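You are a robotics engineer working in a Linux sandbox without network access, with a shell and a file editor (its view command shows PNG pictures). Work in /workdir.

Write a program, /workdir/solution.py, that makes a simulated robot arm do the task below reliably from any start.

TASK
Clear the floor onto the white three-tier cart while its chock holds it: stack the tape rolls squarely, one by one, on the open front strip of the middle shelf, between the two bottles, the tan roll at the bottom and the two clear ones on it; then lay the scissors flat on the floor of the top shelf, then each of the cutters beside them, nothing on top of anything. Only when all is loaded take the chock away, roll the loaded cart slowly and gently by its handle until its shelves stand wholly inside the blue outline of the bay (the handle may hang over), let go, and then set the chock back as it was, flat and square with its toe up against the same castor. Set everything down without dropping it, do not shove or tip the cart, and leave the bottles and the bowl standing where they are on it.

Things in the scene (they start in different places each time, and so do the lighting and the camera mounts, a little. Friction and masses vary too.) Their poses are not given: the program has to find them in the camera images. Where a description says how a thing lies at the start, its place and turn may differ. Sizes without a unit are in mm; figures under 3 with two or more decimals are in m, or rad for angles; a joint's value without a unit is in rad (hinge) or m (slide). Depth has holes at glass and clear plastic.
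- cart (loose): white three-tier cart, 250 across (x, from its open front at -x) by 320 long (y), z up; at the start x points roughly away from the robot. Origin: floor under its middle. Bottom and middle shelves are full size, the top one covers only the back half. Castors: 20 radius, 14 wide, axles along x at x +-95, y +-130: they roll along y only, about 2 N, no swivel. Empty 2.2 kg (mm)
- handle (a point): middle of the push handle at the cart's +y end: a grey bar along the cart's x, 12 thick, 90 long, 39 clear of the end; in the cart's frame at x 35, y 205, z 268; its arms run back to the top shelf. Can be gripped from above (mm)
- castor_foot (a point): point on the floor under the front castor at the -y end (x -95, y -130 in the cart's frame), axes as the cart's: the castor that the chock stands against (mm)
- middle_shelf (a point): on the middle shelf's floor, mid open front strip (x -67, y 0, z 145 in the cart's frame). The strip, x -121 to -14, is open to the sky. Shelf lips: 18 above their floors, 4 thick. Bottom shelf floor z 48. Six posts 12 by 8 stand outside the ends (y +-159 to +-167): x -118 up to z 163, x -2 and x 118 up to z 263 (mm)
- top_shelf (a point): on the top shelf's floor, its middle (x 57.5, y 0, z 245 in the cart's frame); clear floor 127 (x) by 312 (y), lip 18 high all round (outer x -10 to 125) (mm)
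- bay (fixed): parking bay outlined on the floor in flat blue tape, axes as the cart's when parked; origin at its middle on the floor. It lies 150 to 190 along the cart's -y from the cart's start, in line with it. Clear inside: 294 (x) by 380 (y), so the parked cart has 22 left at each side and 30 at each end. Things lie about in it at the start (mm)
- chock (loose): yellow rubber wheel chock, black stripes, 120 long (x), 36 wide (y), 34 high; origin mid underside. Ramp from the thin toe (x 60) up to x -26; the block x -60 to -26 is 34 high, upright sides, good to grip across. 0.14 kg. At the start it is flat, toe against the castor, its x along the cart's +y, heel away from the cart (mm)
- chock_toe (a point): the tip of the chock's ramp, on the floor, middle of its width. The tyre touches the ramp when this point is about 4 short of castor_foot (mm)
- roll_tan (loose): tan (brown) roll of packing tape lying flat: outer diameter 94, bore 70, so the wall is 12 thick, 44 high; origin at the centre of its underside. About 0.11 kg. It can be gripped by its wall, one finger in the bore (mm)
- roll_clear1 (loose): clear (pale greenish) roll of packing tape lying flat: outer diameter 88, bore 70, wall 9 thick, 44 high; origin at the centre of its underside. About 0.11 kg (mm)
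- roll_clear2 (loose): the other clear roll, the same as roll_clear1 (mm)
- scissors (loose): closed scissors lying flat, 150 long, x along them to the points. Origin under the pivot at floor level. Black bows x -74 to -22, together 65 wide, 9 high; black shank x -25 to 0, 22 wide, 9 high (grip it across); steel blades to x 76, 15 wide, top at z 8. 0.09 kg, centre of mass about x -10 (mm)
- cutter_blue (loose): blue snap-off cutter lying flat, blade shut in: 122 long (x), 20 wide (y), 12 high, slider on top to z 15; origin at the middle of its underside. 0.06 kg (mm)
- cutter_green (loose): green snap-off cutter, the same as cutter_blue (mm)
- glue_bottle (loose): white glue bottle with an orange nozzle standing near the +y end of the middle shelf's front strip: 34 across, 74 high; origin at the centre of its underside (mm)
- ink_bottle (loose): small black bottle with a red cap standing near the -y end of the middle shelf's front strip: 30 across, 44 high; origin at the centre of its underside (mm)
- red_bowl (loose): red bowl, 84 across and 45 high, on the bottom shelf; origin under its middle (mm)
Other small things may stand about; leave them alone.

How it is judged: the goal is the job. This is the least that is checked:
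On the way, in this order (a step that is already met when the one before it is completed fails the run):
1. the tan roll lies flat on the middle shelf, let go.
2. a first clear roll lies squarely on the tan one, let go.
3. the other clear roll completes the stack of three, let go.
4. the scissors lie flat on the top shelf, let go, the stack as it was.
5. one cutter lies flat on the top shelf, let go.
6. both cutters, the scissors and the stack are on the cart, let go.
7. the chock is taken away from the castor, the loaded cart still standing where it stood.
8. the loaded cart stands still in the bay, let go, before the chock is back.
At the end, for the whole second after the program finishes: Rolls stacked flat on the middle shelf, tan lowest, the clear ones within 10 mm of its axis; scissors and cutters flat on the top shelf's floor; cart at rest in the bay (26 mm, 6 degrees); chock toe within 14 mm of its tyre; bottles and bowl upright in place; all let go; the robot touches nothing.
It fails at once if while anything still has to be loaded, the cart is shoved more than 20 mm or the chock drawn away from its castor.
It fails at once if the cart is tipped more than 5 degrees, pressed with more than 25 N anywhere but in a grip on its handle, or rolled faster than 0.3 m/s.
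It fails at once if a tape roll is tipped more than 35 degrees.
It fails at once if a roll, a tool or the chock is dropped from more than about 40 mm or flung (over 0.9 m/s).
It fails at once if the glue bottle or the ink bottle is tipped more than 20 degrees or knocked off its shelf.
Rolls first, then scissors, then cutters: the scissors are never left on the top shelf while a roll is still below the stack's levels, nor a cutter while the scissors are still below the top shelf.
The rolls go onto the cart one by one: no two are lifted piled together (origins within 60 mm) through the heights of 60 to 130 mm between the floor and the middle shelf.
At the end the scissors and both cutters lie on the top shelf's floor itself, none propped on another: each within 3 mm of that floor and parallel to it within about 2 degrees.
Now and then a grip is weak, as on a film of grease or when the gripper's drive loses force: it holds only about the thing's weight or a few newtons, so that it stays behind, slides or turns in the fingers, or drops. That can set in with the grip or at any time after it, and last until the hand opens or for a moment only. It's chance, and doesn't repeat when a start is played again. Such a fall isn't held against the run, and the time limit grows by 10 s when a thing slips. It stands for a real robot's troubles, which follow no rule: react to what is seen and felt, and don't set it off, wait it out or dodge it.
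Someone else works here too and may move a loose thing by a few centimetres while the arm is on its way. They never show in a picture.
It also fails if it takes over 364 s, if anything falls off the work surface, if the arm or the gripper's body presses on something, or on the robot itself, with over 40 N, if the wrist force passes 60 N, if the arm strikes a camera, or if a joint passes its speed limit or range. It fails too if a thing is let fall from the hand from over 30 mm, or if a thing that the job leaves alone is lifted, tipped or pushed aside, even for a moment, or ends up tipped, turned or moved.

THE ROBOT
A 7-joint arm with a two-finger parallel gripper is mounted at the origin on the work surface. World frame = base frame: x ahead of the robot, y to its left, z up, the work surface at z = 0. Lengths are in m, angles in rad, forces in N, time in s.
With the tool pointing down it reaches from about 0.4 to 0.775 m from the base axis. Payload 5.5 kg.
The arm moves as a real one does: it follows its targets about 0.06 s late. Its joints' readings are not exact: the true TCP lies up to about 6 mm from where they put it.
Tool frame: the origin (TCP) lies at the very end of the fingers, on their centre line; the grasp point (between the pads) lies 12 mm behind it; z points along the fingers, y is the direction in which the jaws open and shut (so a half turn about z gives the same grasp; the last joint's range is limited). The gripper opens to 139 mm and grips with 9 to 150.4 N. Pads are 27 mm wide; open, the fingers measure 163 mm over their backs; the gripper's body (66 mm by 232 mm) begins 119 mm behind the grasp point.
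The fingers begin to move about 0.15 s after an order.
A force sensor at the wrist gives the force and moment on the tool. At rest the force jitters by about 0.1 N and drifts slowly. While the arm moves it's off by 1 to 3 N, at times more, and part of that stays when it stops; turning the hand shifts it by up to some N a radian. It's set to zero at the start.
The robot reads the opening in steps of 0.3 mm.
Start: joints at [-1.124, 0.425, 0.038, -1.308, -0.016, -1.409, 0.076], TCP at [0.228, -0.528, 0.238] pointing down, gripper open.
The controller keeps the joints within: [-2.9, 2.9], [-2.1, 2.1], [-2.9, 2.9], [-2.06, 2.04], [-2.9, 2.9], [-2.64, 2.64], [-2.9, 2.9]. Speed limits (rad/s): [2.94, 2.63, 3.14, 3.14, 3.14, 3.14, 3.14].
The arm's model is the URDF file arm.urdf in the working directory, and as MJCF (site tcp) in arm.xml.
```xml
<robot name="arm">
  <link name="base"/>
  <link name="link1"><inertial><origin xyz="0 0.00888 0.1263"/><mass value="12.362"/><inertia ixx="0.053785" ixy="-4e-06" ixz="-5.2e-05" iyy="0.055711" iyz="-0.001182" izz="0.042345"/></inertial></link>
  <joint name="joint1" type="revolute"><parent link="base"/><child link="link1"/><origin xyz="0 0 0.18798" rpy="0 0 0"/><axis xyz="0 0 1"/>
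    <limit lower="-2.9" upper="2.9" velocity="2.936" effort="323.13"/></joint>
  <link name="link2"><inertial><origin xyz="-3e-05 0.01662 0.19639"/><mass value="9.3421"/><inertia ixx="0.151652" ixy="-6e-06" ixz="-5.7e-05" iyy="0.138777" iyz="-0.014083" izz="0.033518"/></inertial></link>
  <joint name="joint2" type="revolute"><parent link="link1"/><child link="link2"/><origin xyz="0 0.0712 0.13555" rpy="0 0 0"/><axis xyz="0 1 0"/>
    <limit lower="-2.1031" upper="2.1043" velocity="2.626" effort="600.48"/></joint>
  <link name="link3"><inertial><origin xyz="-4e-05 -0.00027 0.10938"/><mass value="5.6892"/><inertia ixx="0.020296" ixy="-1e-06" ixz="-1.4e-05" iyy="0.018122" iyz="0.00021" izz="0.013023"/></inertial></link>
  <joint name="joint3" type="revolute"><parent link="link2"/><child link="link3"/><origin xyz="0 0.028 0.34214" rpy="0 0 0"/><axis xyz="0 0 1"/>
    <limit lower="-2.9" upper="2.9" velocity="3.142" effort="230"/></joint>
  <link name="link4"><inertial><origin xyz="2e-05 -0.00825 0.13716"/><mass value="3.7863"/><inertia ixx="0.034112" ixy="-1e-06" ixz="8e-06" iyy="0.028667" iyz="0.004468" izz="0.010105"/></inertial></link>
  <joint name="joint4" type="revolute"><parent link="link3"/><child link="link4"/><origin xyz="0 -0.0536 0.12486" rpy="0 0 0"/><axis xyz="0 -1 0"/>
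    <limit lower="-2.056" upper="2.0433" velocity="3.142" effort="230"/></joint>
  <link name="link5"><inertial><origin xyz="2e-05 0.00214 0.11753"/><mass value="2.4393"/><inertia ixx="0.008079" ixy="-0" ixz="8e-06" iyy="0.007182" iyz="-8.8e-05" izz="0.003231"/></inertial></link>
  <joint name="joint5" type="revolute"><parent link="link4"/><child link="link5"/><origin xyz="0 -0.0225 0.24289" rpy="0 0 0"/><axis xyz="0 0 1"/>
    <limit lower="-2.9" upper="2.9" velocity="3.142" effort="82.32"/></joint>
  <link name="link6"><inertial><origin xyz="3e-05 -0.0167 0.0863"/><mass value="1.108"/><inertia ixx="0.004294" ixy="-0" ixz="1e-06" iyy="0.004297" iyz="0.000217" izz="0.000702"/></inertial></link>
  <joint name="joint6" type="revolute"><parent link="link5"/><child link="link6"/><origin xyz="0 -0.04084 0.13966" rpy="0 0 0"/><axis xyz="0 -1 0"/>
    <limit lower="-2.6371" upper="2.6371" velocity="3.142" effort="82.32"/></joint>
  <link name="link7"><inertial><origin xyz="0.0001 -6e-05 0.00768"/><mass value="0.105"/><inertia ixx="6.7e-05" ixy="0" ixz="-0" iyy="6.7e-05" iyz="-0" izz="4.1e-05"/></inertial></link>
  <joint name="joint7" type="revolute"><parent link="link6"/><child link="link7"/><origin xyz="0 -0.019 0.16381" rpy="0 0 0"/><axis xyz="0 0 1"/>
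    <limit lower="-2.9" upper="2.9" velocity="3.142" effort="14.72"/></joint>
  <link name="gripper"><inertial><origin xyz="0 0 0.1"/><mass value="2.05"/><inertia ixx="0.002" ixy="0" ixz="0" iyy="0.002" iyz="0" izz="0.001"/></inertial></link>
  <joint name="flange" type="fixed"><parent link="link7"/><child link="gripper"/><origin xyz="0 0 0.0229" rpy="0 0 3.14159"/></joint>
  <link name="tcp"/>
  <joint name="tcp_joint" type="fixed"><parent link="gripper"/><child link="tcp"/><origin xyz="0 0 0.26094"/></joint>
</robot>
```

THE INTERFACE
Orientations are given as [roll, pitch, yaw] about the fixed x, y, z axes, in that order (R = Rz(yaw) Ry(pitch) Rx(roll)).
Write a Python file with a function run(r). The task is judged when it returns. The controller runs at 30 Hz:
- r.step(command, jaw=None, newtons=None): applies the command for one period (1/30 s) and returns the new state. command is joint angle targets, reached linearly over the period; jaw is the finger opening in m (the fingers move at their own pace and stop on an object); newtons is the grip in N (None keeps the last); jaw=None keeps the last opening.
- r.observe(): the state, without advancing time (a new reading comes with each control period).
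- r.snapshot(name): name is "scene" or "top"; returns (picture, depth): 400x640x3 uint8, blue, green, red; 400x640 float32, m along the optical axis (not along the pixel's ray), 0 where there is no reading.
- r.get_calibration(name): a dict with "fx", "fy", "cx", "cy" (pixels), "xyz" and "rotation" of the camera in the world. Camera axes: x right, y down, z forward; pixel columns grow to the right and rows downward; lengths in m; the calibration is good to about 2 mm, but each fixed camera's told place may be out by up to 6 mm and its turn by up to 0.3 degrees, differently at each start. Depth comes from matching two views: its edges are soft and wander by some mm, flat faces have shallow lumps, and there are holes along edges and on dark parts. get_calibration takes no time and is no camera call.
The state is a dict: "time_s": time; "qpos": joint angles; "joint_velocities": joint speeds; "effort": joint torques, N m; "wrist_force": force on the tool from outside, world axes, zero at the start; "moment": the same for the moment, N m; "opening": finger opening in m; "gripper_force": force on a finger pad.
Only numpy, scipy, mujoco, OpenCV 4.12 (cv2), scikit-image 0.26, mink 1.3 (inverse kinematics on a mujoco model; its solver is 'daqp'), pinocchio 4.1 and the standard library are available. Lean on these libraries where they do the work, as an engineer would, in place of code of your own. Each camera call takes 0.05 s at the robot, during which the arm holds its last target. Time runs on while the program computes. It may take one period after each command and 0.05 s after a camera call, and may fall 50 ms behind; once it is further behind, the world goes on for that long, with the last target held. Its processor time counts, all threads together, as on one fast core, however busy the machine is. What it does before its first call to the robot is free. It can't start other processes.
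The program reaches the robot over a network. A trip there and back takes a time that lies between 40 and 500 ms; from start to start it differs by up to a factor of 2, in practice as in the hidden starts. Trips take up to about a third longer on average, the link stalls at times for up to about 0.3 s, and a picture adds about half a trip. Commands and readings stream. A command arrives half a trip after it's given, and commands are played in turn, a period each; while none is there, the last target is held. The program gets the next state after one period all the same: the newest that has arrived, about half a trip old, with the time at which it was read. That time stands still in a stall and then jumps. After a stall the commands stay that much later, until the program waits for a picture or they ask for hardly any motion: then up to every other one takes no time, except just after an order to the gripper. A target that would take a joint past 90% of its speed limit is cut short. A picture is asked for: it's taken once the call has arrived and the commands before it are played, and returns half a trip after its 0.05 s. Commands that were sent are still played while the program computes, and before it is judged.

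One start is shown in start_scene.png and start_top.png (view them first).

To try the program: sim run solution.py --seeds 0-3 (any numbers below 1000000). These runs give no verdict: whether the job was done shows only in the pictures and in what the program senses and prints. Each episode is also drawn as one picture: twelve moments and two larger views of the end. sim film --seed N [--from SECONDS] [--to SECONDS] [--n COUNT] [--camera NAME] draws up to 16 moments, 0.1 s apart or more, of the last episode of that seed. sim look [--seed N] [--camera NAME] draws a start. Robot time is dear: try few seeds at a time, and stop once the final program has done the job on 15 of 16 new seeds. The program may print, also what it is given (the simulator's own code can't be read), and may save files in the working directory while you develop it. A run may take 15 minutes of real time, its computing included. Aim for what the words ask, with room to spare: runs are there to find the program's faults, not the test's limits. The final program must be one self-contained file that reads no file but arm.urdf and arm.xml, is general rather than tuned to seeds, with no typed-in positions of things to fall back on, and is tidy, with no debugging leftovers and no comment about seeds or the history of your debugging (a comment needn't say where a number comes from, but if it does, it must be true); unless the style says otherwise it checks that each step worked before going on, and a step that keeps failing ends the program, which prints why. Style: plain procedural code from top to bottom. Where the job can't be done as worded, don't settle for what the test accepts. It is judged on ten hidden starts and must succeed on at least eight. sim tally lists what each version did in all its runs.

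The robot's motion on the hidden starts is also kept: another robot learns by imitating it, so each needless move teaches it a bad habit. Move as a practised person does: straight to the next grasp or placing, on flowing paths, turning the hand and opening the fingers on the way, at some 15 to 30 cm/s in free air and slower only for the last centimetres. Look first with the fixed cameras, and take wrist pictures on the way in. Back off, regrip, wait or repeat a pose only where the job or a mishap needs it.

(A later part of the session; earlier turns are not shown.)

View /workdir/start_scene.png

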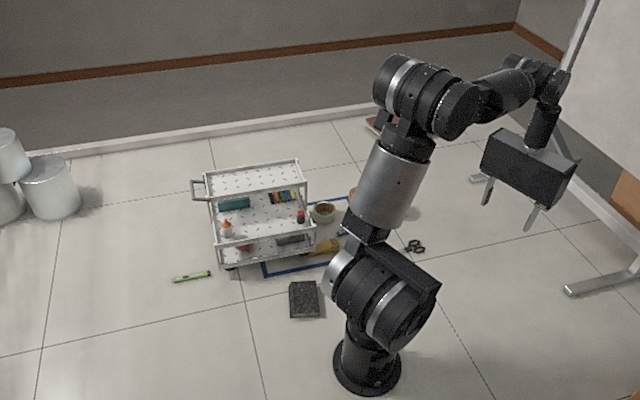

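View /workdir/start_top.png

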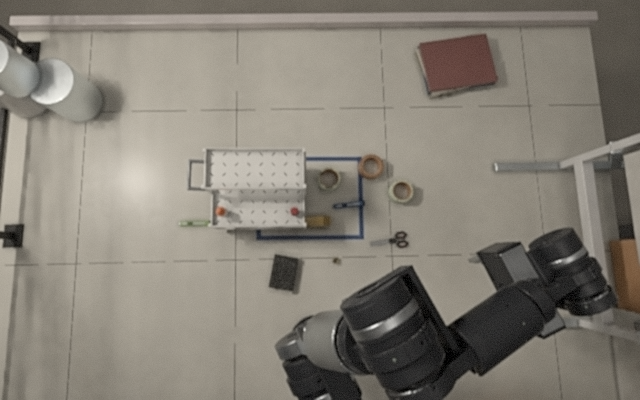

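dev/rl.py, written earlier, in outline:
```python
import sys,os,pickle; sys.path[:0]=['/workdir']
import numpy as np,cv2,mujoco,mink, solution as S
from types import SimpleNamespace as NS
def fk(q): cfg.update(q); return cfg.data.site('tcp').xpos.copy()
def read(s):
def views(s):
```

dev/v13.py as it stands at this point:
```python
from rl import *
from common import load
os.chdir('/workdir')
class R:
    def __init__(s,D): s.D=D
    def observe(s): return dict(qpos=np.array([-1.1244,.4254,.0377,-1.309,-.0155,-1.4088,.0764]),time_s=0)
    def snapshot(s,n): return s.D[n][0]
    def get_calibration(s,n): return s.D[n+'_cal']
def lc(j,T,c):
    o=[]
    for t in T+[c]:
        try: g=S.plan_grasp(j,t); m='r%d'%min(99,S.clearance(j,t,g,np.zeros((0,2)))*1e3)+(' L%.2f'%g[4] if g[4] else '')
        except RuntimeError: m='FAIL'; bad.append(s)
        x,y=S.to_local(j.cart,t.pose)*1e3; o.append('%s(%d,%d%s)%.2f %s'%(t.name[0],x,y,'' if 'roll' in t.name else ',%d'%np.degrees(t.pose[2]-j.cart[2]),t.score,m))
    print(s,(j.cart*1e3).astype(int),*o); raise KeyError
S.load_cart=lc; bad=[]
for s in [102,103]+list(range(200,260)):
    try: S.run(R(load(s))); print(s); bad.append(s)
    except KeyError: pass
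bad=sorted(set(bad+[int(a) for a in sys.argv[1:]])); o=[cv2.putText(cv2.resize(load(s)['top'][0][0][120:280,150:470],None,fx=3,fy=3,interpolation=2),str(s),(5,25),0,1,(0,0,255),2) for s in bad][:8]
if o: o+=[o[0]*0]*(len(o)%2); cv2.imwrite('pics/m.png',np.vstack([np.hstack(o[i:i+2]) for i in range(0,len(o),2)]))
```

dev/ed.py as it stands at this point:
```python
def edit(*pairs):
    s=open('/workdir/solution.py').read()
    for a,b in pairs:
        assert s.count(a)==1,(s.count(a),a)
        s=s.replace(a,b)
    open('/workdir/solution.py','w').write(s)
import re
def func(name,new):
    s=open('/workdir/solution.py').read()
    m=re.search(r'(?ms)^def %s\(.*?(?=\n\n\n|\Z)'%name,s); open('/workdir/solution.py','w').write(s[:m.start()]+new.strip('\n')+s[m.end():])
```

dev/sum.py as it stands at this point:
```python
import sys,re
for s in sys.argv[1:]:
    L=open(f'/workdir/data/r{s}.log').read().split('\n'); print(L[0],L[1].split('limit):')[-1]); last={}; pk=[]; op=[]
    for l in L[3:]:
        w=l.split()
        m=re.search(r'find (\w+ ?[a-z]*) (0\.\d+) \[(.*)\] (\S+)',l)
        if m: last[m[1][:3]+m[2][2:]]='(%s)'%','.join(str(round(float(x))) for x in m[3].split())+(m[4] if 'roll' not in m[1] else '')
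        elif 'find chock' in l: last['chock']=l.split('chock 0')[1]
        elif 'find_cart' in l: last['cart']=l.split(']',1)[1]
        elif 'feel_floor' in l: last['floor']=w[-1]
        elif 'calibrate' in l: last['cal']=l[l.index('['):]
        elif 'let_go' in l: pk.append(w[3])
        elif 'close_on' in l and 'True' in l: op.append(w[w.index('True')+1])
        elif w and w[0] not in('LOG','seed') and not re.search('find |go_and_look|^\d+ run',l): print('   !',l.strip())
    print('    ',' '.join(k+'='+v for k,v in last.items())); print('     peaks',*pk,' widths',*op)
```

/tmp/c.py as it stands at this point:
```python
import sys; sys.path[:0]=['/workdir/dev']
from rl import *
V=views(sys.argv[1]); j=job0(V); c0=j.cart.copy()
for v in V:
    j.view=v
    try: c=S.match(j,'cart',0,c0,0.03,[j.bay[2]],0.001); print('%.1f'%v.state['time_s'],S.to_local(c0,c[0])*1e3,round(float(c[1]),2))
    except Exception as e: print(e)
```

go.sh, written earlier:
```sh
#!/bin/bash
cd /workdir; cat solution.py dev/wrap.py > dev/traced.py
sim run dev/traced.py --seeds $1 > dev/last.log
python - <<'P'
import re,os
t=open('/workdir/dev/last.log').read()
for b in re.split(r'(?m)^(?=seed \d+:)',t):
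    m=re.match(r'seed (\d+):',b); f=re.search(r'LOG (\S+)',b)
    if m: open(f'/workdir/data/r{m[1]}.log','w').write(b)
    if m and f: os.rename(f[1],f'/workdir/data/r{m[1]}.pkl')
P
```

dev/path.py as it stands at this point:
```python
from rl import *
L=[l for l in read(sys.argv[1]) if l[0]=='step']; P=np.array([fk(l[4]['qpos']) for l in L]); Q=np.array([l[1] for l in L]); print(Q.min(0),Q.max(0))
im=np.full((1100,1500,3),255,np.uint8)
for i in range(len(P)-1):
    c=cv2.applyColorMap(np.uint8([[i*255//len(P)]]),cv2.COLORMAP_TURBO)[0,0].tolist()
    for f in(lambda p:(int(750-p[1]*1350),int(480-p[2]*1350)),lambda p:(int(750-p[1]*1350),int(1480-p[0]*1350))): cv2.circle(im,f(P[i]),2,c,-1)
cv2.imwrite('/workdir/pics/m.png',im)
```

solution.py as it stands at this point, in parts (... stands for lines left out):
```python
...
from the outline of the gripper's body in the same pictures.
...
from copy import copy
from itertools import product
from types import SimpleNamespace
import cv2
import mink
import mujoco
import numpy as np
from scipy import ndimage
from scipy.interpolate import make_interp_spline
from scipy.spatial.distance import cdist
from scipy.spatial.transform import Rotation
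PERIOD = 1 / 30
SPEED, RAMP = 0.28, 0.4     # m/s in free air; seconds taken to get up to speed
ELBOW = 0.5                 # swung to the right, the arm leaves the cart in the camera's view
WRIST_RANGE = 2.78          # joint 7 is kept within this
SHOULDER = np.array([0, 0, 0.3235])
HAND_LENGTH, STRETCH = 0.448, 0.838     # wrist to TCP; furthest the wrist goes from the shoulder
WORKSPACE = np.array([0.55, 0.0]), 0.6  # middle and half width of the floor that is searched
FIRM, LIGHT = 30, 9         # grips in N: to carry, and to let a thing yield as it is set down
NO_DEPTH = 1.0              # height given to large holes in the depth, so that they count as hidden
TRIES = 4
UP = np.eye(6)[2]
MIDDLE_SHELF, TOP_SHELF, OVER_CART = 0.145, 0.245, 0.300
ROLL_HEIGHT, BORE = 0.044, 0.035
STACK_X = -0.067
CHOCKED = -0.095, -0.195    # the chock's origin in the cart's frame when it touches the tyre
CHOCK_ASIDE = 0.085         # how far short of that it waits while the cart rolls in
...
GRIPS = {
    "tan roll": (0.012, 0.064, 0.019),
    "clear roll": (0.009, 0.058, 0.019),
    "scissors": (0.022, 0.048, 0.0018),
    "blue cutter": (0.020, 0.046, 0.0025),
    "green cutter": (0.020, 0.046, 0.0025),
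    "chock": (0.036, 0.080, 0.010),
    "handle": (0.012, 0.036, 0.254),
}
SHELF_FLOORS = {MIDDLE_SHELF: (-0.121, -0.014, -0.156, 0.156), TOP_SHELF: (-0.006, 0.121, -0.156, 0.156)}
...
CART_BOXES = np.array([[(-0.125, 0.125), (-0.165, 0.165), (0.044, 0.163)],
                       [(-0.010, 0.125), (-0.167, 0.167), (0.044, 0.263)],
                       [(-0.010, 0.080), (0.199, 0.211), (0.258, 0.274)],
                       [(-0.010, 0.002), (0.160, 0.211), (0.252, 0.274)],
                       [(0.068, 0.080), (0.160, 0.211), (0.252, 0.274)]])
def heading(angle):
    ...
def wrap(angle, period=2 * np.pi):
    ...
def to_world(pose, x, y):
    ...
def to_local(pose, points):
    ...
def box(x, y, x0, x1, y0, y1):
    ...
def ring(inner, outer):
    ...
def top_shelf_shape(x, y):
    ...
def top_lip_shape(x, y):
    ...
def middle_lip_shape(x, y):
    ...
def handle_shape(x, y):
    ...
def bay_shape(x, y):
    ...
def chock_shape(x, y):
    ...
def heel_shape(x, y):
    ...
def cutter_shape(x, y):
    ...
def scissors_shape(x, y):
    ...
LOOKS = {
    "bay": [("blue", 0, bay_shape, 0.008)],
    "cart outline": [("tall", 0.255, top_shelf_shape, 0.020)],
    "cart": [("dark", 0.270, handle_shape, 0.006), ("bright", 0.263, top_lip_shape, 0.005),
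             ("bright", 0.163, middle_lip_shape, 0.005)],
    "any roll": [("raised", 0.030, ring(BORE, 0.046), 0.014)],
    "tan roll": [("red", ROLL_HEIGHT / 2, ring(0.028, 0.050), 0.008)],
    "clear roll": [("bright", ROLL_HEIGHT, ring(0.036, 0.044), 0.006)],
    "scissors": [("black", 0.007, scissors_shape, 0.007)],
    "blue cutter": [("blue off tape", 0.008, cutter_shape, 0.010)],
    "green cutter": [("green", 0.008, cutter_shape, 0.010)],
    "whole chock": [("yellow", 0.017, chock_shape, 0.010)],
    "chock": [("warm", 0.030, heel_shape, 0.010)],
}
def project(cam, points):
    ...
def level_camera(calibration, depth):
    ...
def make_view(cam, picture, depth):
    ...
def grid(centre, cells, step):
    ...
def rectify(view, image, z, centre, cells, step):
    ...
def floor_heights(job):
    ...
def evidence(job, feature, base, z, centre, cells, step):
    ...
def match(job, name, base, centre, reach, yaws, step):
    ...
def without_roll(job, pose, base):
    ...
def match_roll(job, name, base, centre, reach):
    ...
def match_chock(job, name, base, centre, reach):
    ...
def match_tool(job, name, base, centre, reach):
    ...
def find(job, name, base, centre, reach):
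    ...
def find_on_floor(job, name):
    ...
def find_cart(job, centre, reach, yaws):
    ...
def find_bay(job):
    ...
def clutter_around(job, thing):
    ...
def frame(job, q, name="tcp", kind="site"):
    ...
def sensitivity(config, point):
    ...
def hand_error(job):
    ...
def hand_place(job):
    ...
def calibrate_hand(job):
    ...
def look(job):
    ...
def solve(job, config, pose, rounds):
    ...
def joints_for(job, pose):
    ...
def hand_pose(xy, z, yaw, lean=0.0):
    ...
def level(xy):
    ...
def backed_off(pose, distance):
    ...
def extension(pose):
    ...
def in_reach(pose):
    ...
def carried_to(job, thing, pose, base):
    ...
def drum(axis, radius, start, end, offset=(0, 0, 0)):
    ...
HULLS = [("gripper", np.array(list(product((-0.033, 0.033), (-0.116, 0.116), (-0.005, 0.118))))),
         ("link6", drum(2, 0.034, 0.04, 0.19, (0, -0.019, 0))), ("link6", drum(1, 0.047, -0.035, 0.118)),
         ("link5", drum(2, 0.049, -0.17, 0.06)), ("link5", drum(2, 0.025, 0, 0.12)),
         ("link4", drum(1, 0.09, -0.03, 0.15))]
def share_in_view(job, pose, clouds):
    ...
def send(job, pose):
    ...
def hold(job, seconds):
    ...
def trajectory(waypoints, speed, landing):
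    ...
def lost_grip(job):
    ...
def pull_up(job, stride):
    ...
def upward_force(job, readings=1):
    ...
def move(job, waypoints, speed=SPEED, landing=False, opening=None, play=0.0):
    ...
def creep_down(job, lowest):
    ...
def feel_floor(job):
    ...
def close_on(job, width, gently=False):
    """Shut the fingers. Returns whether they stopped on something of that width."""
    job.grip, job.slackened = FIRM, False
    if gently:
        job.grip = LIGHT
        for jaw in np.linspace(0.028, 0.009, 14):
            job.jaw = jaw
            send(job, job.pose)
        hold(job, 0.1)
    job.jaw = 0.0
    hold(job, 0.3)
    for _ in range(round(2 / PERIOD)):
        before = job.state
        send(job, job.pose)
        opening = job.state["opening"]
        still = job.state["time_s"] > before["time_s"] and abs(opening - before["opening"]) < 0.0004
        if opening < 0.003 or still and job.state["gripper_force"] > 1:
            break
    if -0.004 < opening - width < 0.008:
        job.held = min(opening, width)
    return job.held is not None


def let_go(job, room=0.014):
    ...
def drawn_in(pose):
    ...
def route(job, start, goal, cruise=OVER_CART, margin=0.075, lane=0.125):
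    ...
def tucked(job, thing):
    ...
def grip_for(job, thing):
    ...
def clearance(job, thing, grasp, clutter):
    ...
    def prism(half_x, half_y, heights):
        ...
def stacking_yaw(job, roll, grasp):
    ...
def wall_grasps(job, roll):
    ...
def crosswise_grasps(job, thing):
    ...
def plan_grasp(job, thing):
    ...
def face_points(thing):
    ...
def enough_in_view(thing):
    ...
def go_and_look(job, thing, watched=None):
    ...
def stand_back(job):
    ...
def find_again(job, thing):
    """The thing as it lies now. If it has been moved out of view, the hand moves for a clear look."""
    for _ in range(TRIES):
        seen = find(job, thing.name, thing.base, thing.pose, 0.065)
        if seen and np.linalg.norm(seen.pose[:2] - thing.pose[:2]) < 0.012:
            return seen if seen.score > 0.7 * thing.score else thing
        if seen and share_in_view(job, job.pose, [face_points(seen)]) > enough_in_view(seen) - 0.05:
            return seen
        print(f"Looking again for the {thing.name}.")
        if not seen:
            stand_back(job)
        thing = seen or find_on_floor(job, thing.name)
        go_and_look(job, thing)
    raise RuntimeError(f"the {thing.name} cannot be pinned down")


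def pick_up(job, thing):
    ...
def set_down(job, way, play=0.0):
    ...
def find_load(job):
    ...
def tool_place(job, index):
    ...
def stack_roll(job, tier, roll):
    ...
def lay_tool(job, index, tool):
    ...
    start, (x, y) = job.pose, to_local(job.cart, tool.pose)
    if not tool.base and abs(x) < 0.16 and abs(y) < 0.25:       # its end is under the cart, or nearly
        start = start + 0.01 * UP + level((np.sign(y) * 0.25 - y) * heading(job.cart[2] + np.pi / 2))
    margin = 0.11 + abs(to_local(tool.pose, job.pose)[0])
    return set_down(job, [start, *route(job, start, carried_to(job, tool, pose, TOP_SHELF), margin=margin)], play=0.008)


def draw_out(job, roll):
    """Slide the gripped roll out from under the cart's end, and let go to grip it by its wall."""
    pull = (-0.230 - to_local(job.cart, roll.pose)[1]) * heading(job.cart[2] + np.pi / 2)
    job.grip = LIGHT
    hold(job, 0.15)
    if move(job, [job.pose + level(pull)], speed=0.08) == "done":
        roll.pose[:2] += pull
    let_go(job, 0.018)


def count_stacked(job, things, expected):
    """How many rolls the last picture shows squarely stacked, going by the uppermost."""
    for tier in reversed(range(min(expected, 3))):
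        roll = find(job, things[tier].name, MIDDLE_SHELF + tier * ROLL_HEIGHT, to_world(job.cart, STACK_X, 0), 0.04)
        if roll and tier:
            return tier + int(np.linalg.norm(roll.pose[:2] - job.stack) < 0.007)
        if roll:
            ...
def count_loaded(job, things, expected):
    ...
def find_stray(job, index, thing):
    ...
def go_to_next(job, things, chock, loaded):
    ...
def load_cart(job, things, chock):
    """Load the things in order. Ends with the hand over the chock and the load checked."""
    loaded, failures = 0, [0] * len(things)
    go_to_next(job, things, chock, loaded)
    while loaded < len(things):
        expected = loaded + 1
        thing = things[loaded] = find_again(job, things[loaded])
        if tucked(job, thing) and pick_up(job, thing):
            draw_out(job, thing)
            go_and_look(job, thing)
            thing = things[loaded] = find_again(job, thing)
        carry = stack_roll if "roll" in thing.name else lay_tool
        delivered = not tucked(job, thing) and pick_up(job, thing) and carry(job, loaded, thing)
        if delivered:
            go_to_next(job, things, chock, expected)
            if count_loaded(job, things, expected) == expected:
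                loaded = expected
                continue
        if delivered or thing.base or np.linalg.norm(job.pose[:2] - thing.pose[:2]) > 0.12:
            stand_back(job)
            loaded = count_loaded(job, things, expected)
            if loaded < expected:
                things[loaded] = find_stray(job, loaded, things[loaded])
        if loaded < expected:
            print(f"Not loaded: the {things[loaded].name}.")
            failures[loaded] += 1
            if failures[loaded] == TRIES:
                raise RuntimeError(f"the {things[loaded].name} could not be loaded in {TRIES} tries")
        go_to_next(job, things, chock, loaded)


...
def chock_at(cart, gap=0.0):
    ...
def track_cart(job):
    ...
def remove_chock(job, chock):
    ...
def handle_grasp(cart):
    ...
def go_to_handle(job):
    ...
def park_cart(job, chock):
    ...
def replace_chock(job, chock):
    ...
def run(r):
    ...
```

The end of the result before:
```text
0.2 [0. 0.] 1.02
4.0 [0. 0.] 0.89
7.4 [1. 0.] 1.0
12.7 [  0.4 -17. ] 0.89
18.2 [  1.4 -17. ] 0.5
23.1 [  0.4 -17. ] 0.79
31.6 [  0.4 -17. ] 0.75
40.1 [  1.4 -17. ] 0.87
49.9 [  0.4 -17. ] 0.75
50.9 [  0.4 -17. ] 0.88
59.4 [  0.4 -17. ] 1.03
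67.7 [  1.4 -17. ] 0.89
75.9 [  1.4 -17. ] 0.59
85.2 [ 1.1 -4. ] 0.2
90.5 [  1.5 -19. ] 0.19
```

```bash
cd /workdir/dev && python - <<'E'
from rl import *
V=views(102)
o=[cv2.putText(cv2.resize(V[i].pic[150:250,250:400],None,fx=5,fy=5,interpolation=2),'%.1f'%V[i].state['time_s'],(5,25),0,1,(0,0,255),2) for i in (0,2,3,5)]
cv2.imwrite('/workdir/pics/m.png',np.vstack([np.hstack(o[:2]),np.hstack(o[2:])]))
E
cp ../pics/m.png ../pics/m3.png; python v13.py 2>/dev/null | grep -E "[tc]\(-?[0-9]+,-(1[0-9][0-9]|2[0-4][0-9])\)" | cut -c1-120; cd ..; sim look --seed 102 --camera scene
```

View /workdir/pics/m3.png

```text
102 [594 101 -26] t(5,-177)0.21 r12 L-0.50 c(-84,-503)0.77 r99 c(52,-377)0.73 r99 s(-173,-368,89)0.60 r99 b(-39,-313,76)
202 [511 116  31] t(-18,-513)0.42 r99 c(127,-379)0.66 r99 c(121,-241)0.64 r41 s(-141,-364,81)0.59 r99 g(-2,-279,81)0.59 
203 [550 126 -38] t(-14,-533)0.38 r99 c(125,-336)0.70 r99 c(62,-222)0.73 r22 s(-178,-398,107)0.67 r99 g(31,-365,105)0.63
206 [534 154 -27] t(97,-249)0.41 r25 c(-6,-555)0.73 r99 c(73,-401)0.84 r99 s(-109,-440,69)0.56 r99 g(-15,-371,88)0.47 r9
207 [578 168  18] t(39,-373)0.55 r99 c(-132,-550)0.64 r99 c(64,-237)0.79 r37 s(-201,-412,103)0.64 r99 g(-122,-394,94)0.6
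208 [535 145   6] t(129,-247)0.59 r39 c(37,-557)0.75 r99 c(41,-403)0.72 r99 s(-182,-416,72)0.63 r99 b(-23,-274,93)0.51 r
210 [581 147  22] t(-116,-586)0.39 r99 c(35,-404)0.84 r99 c(99,-247)0.80 r47 s(-112,-412,123)0.67 r99 g(-46,-290,80)0.60
219 [524 137  81] t(-103,-560)0.45 r99 c(107,-356)0.66 r99 c(36,-202)0.37 r28 L-0.15 s(-159,-357,96)0.57 r99 b(-14,-328,
221 [552 190  26] t(-3,-622)0.47 r99 c(88,-417)0.74 r99 c(97,-243)0.79 r43 s(-166,-462,85)0.49 r99 b(-95,-428,90)0.40 r9
224 [555 164 -57] t(50,-544)0.45 r99 c(106,-377)0.73 r99 c(14,-249)0.64 r15 s(-137,-395,119)0.45 r99 b(9,-390,76)0.27 r9
225 [534 111 -43] t(-10,-492)0.49 r99 c(91,-358)0.75 r99 c(112,-240)0.79 r40 s(-143,-390,101)0.65 r99 b(-14,-330,97)0.42
228 [546 140 -34] t(-1,-554)0.45 r99 c(96,-414)0.74 r99 c(29,-219)0.56 r19 s(-171,-478,107)0.65 r99 b(-60,-350,90)0.37 r
231 [540 115 -15] t(6,-534)0.45 r99 c(115,-384)0.70 r99 c(21,-207)0.37 r33 L-0.15 s(-164,-402,107)0.54 r99 g(-35,-340,75
237 [519 134  48] t(-33,-507)0.44 r99 c(89,-393)0.68 r99 c(72,-227)0.84 r27 s(-128,-364,94)0.54 r99 b(-5,-360,88)0.49 r9
238 [534 146  15] t(-27,-551)0.43 r99 c(81,-404)0.70 r99 c(18,-237)0.81 r37 s(-147,-384,75)0.64 r99 b(-50,-382,75)0.44 r
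243 [521 162  65] t(-13,-602)0.41 r99 c(48,-400)0.81 r99 c(127,-236)0.63 r36 s(-111,-368,71)0.62 r99 g(-37,-311,86)0.64 
249 [555 128 -69] t(-32,-533)0.47 r99 c(70,-360)0.74 r99 c(110,-244)0.58 r44 s(-168,-406,115)0.59 r99 g(-53,-339,79)0.48
250 [574 168 -44] t(66,-382)0.51 r99 c(26,-570)0.75 r99 c(55,-228)0.54 r28 s(-194,-445,105)0.62 r99 g(-92,-369,74)0.52 r
251 [577 133 -15] t(39,-210)0.38 r16 c(-28,-511)0.69 r99 c(51,-415)0.73 r99 s(-143,-400,99)0.64 r99 b(-37,-345,87)0.43 r
252 [585 131  10] t(69,-318)0.53 r85 c(-54,-553)0.54 r99 c(13,-202)0.51 r28 L-0.15 s(-119,-407,97)0.63 r99 b(-30,-340,76
253 [553 152  28] t(108,-242)0.43 r24 c(-70,-582)0.70 r99 c(86,-400)0.70 r99 s(-136,-396,79)0.54 r99 g(-19,-385,91)0.49 
picture: /workdir/pics/look_7.png
```

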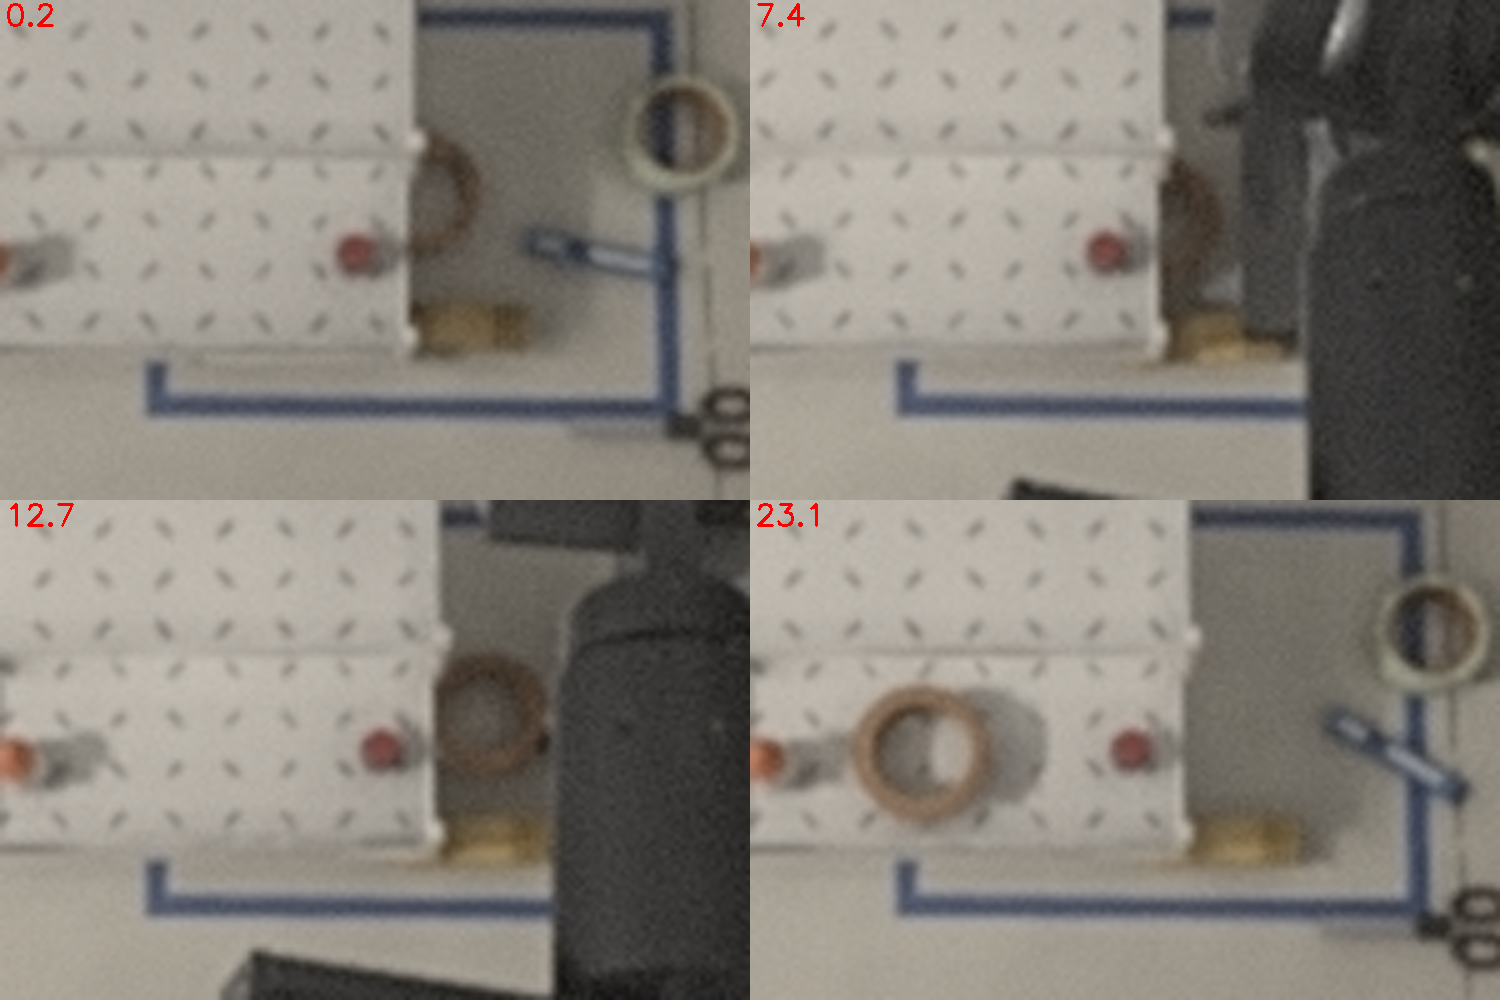

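```bash
cd /workdir/dev && python - <<'E'
from ed import *
func('draw_out','''def draw_out(job, roll):
    """Slide the gripped roll out from under the cart's end, and let go to grip it by its wall.

    It rubs on the bottom shelf, so it goes slantwise: the castors do not roll that way."""
    y = to_local(job.cart, roll.pose)[1]
    pull = to_world(job.cart, 2 * max(y + 0.205, 0), -0.230 - y) - job.cart[:2]
    job.grip = LIGHT
    hold(job, 0.15)
    if move(job, [job.pose + level(pull)], speed=0.08) == "done":
        roll.pose[:2] += pull
    let_go(job, 0.018)
''')
edit(('''    job.grip, job.slackened = FIRM, False
    if gently:''','''    job.grip, job.slackened = FIRM, False
    wide = job.jaw - 0.002
    if gently:'''),
('''        if opening < 0.003 or still and job.state["gripper_force"] > 1:''','''        if opening < 0.003 or opening < wide and still and job.state["gripper_force"] > 1:'''),
('''            go_and_look(job, thing)
            thing = things[loaded] = find_again''','''            go_and_look(job, thing)
            track_cart(job)
            thing = things[loaded] = find_again'''))
E
./go.sh 102; python sum.py 102 2>/dev/null; python /tmp/c.py 102 | head -6; python rl.py log 102 5 8.5 5; ./go.sh 219;  python sum.py 219 2>/dev/null; python /tmp/c.py 219 | head -9
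```

```text
seed 102: ran (141.62 s, 2.95 s of it while the program computed)  {'wrist_N': 20.02, 'joint_speed': 0.52}; upsets: ['roll_tan was moved 26 mm at 2.9 s']
   ! Not loaded: the tan roll.
   ! Not loaded: the tan roll.
   ! 54.4 move wary [ 725.1  -21.5  256.2 1877.8    0.   500. ]
   ! Looking again for the blue cutter.
   ! 67.5 move touched [ 724.9   70.5  251.9 1877.8    0.   500. ]
   ! 82.1 close_on 0.036 False 1.4 0 yaw 89 at [-203.6 -109. ] err [ 0.  -0.1  0. ]
   ! The chock is not out of the way.
   ! The cart is not well inside the bay.
   ! The cart is not well inside the bay.
   ! The cart is not well inside the bay.
   ! The cart is not well inside the bay.
   ! Stopped: the cart could not be parked in 4 tries.
     cal=[3.4 1.5 1.5] cart= [92.  -2.1] chock= [-275.3 -306.1] 71 tan145=(-62,-5) cle189=(-62,-5) cle233=(-62,-6) floor=-1.5 sci245=(60,-59)94 blu245=(85,74)91 gre245=(32,61)91
     peaks 2.1 12.8 15.5 0.5 0.2 0.3 7.8 19.3 1.4 0.1 13.8 16.9 3.2 1.7 3.1  widths 93.0 94.3 93.6 12.0 9.3 10.3 21.6 20.2 19.9 36.0 11.7 11.7 11.7 11.7
0.2 [0. 0.] 1.02
4.0 [0. 0.] 0.95
9.6 [22.1 -2.4] 0.08
11.0 [ 5.6 14.2] 0.07
15.7 [30.1 -2.2] 0.07
16.9 [-9.9 -4.3] 0.07
5.00 [566.8 -77.7  29.9] [567.7 -81.1  49.2] [ 0.3  0.4 -0.4] 114 30 113.9 0.0
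5.17 [566.8 -76.5  25. ] [565.9 -79.5  33.5] [ 0.1  0.2 -0.6] 114 30 113.9 0.0
5.33 [566.8 -75.9  22.9] [566.6 -78.4  28.1] [ 0.2  0.1 -0.1] 114 30 113.9 0.0
5.50 [566.8 -75.8  22.3] [566.9 -76.8  24.3] [0.1 0.4 0. ] 0.0 30 113.9 0.0
5.66 [566.8 -75.8  22.3] [566.9 -76.1  22.6] [-0.1 -0.5  2.4] 0.0 30 113.9 0.9
5.83 [566.8 -75.8  22.3] [566.8 -76.   22.4] [-1.   0.1  3.5] 0.0 30 109.1 1.4
6.00 [566.8 -75.8  22.3] [566.4 -75.9  22.3] [-1.4 -1.2  5.5] 0.0 9 93.0 30.5
6.17 [567.2 -76.1  22.3] [566.4 -75.9  22.3] [-1.5 -1.3  5.6] 0.0 9 93.0 30.5
6.33 [569.9 -78.6  22.3] [566.6 -75.8  22.2] [-1.4 -0.1 -0.6] 0.0 9 93.6 9.8
6.49 [576.9 -84.9  22.3] [567.1 -76.   22.1] [-4.6  1.6  1. ] 0.0 9 93.6 10.0
6.66 [586.7 -93.6  22.3] [572.3 -79.2  22.3] [-2.8  3.7 -3.3] 0.0 9 93.6 9.2
6.83 [ 596.6 -102.6   22.3] [582.  -88.1  22.2] [-2.5  3.8 -1.7] 0.0 9 93.6 9.6
6.99 [ 606.5 -111.5   22.3] [591.4 -97.2  22. ] [-2.9  4.4  1.3] 0.0 9 93.6 10.1
7.16 [ 616.4 -120.4   22.3] [ 601.3 -106.6   22.2] [-2.5  3.9 -2. ] 0.0 9 93.6 9.3
7.33 [ 626.1 -129.2   22.3] [ 611.2 -115.5   22.2] [-2.   3.5 -3.5] 0.0 9 93.6 8.9
7.50 [ 633.1 -135.5   22.3] [ 621.7 -124.9   22.2] [-1.6  3.2 -5.3] 0.0 9 93.6 8.7
7.66 [ 635.8 -137.9   22.3] [ 630.2 -132.5   21.9] [-1.2  3.  -4. ] 0.0 9 93.6 8.7
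7.83 [ 636.1 -138.2   22.3] [ 635.  -136.9   21.9] [-1.2  2.7 -3.7] 112 9 93.6 8.7
8.00 [ 636.1 -138.2   22.3] [ 636.3 -138.4   22.4] [-0.4  2.7 -6.2] 112 9 93.6 8.7
8.16 [ 636.1 -138.2   22.3] [ 636.4 -138.9   22.5] [ 0.2 -0.1  0.4] 112 9 104.6 0.0
8.32 [ 636.1 -138.2   28.8] [ 636.4 -138.9   22.5] [0.1 0.3 0.2] 112 9 111.5 0.0
8.50 [ 636.4 -138.8   52.5] [ 635.8 -138.9   23.1] [ 0.1 -0.2 -0.9] 112 9 111.5 0.0
seed 219: ran (84.58 s, 1.66 s of it while the program computed)  {'wrist_N': 23.68, 'joint_speed': 0.37}; upsets: ['roll_tan was moved 19 mm at 1.6 s']
   ! The cart is loaded, parked and chocked.
     cal=[4.4 2.7 1.5] cart= [-1.5  1.1] chock= [ -93.  -195.2] 90 tan145=(-63,-1) cle189=(-62,1) cle233=(-63,-1) floor=-1.5 sci245=(59,-57)90 blu245=(84,60)90 gre245=(31,65)90
     peaks 0.6 0.9 9.7 0.4 1.6 1.1 0.9 1.3 13.6 0.4  widths 12.0 9.9 88.2 10.3 21.6 19.9 19.9 36.4 11.7 36.0
0.2 [0. 0.] 0.83
2.5 [ 1.  -0.1] 0.95
8.0 [ 1.  -0.1] 0.5
12.3 [0. 0.] 0.93
20.6 [0. 0.] 0.79
25.2 [ 1.  -0.1] 0.9
33.8 [0. 0.] 0.82
43.8 [ 1.  -0.1] 0.84
52.3 [ 1.  -0.1] 0.79
```

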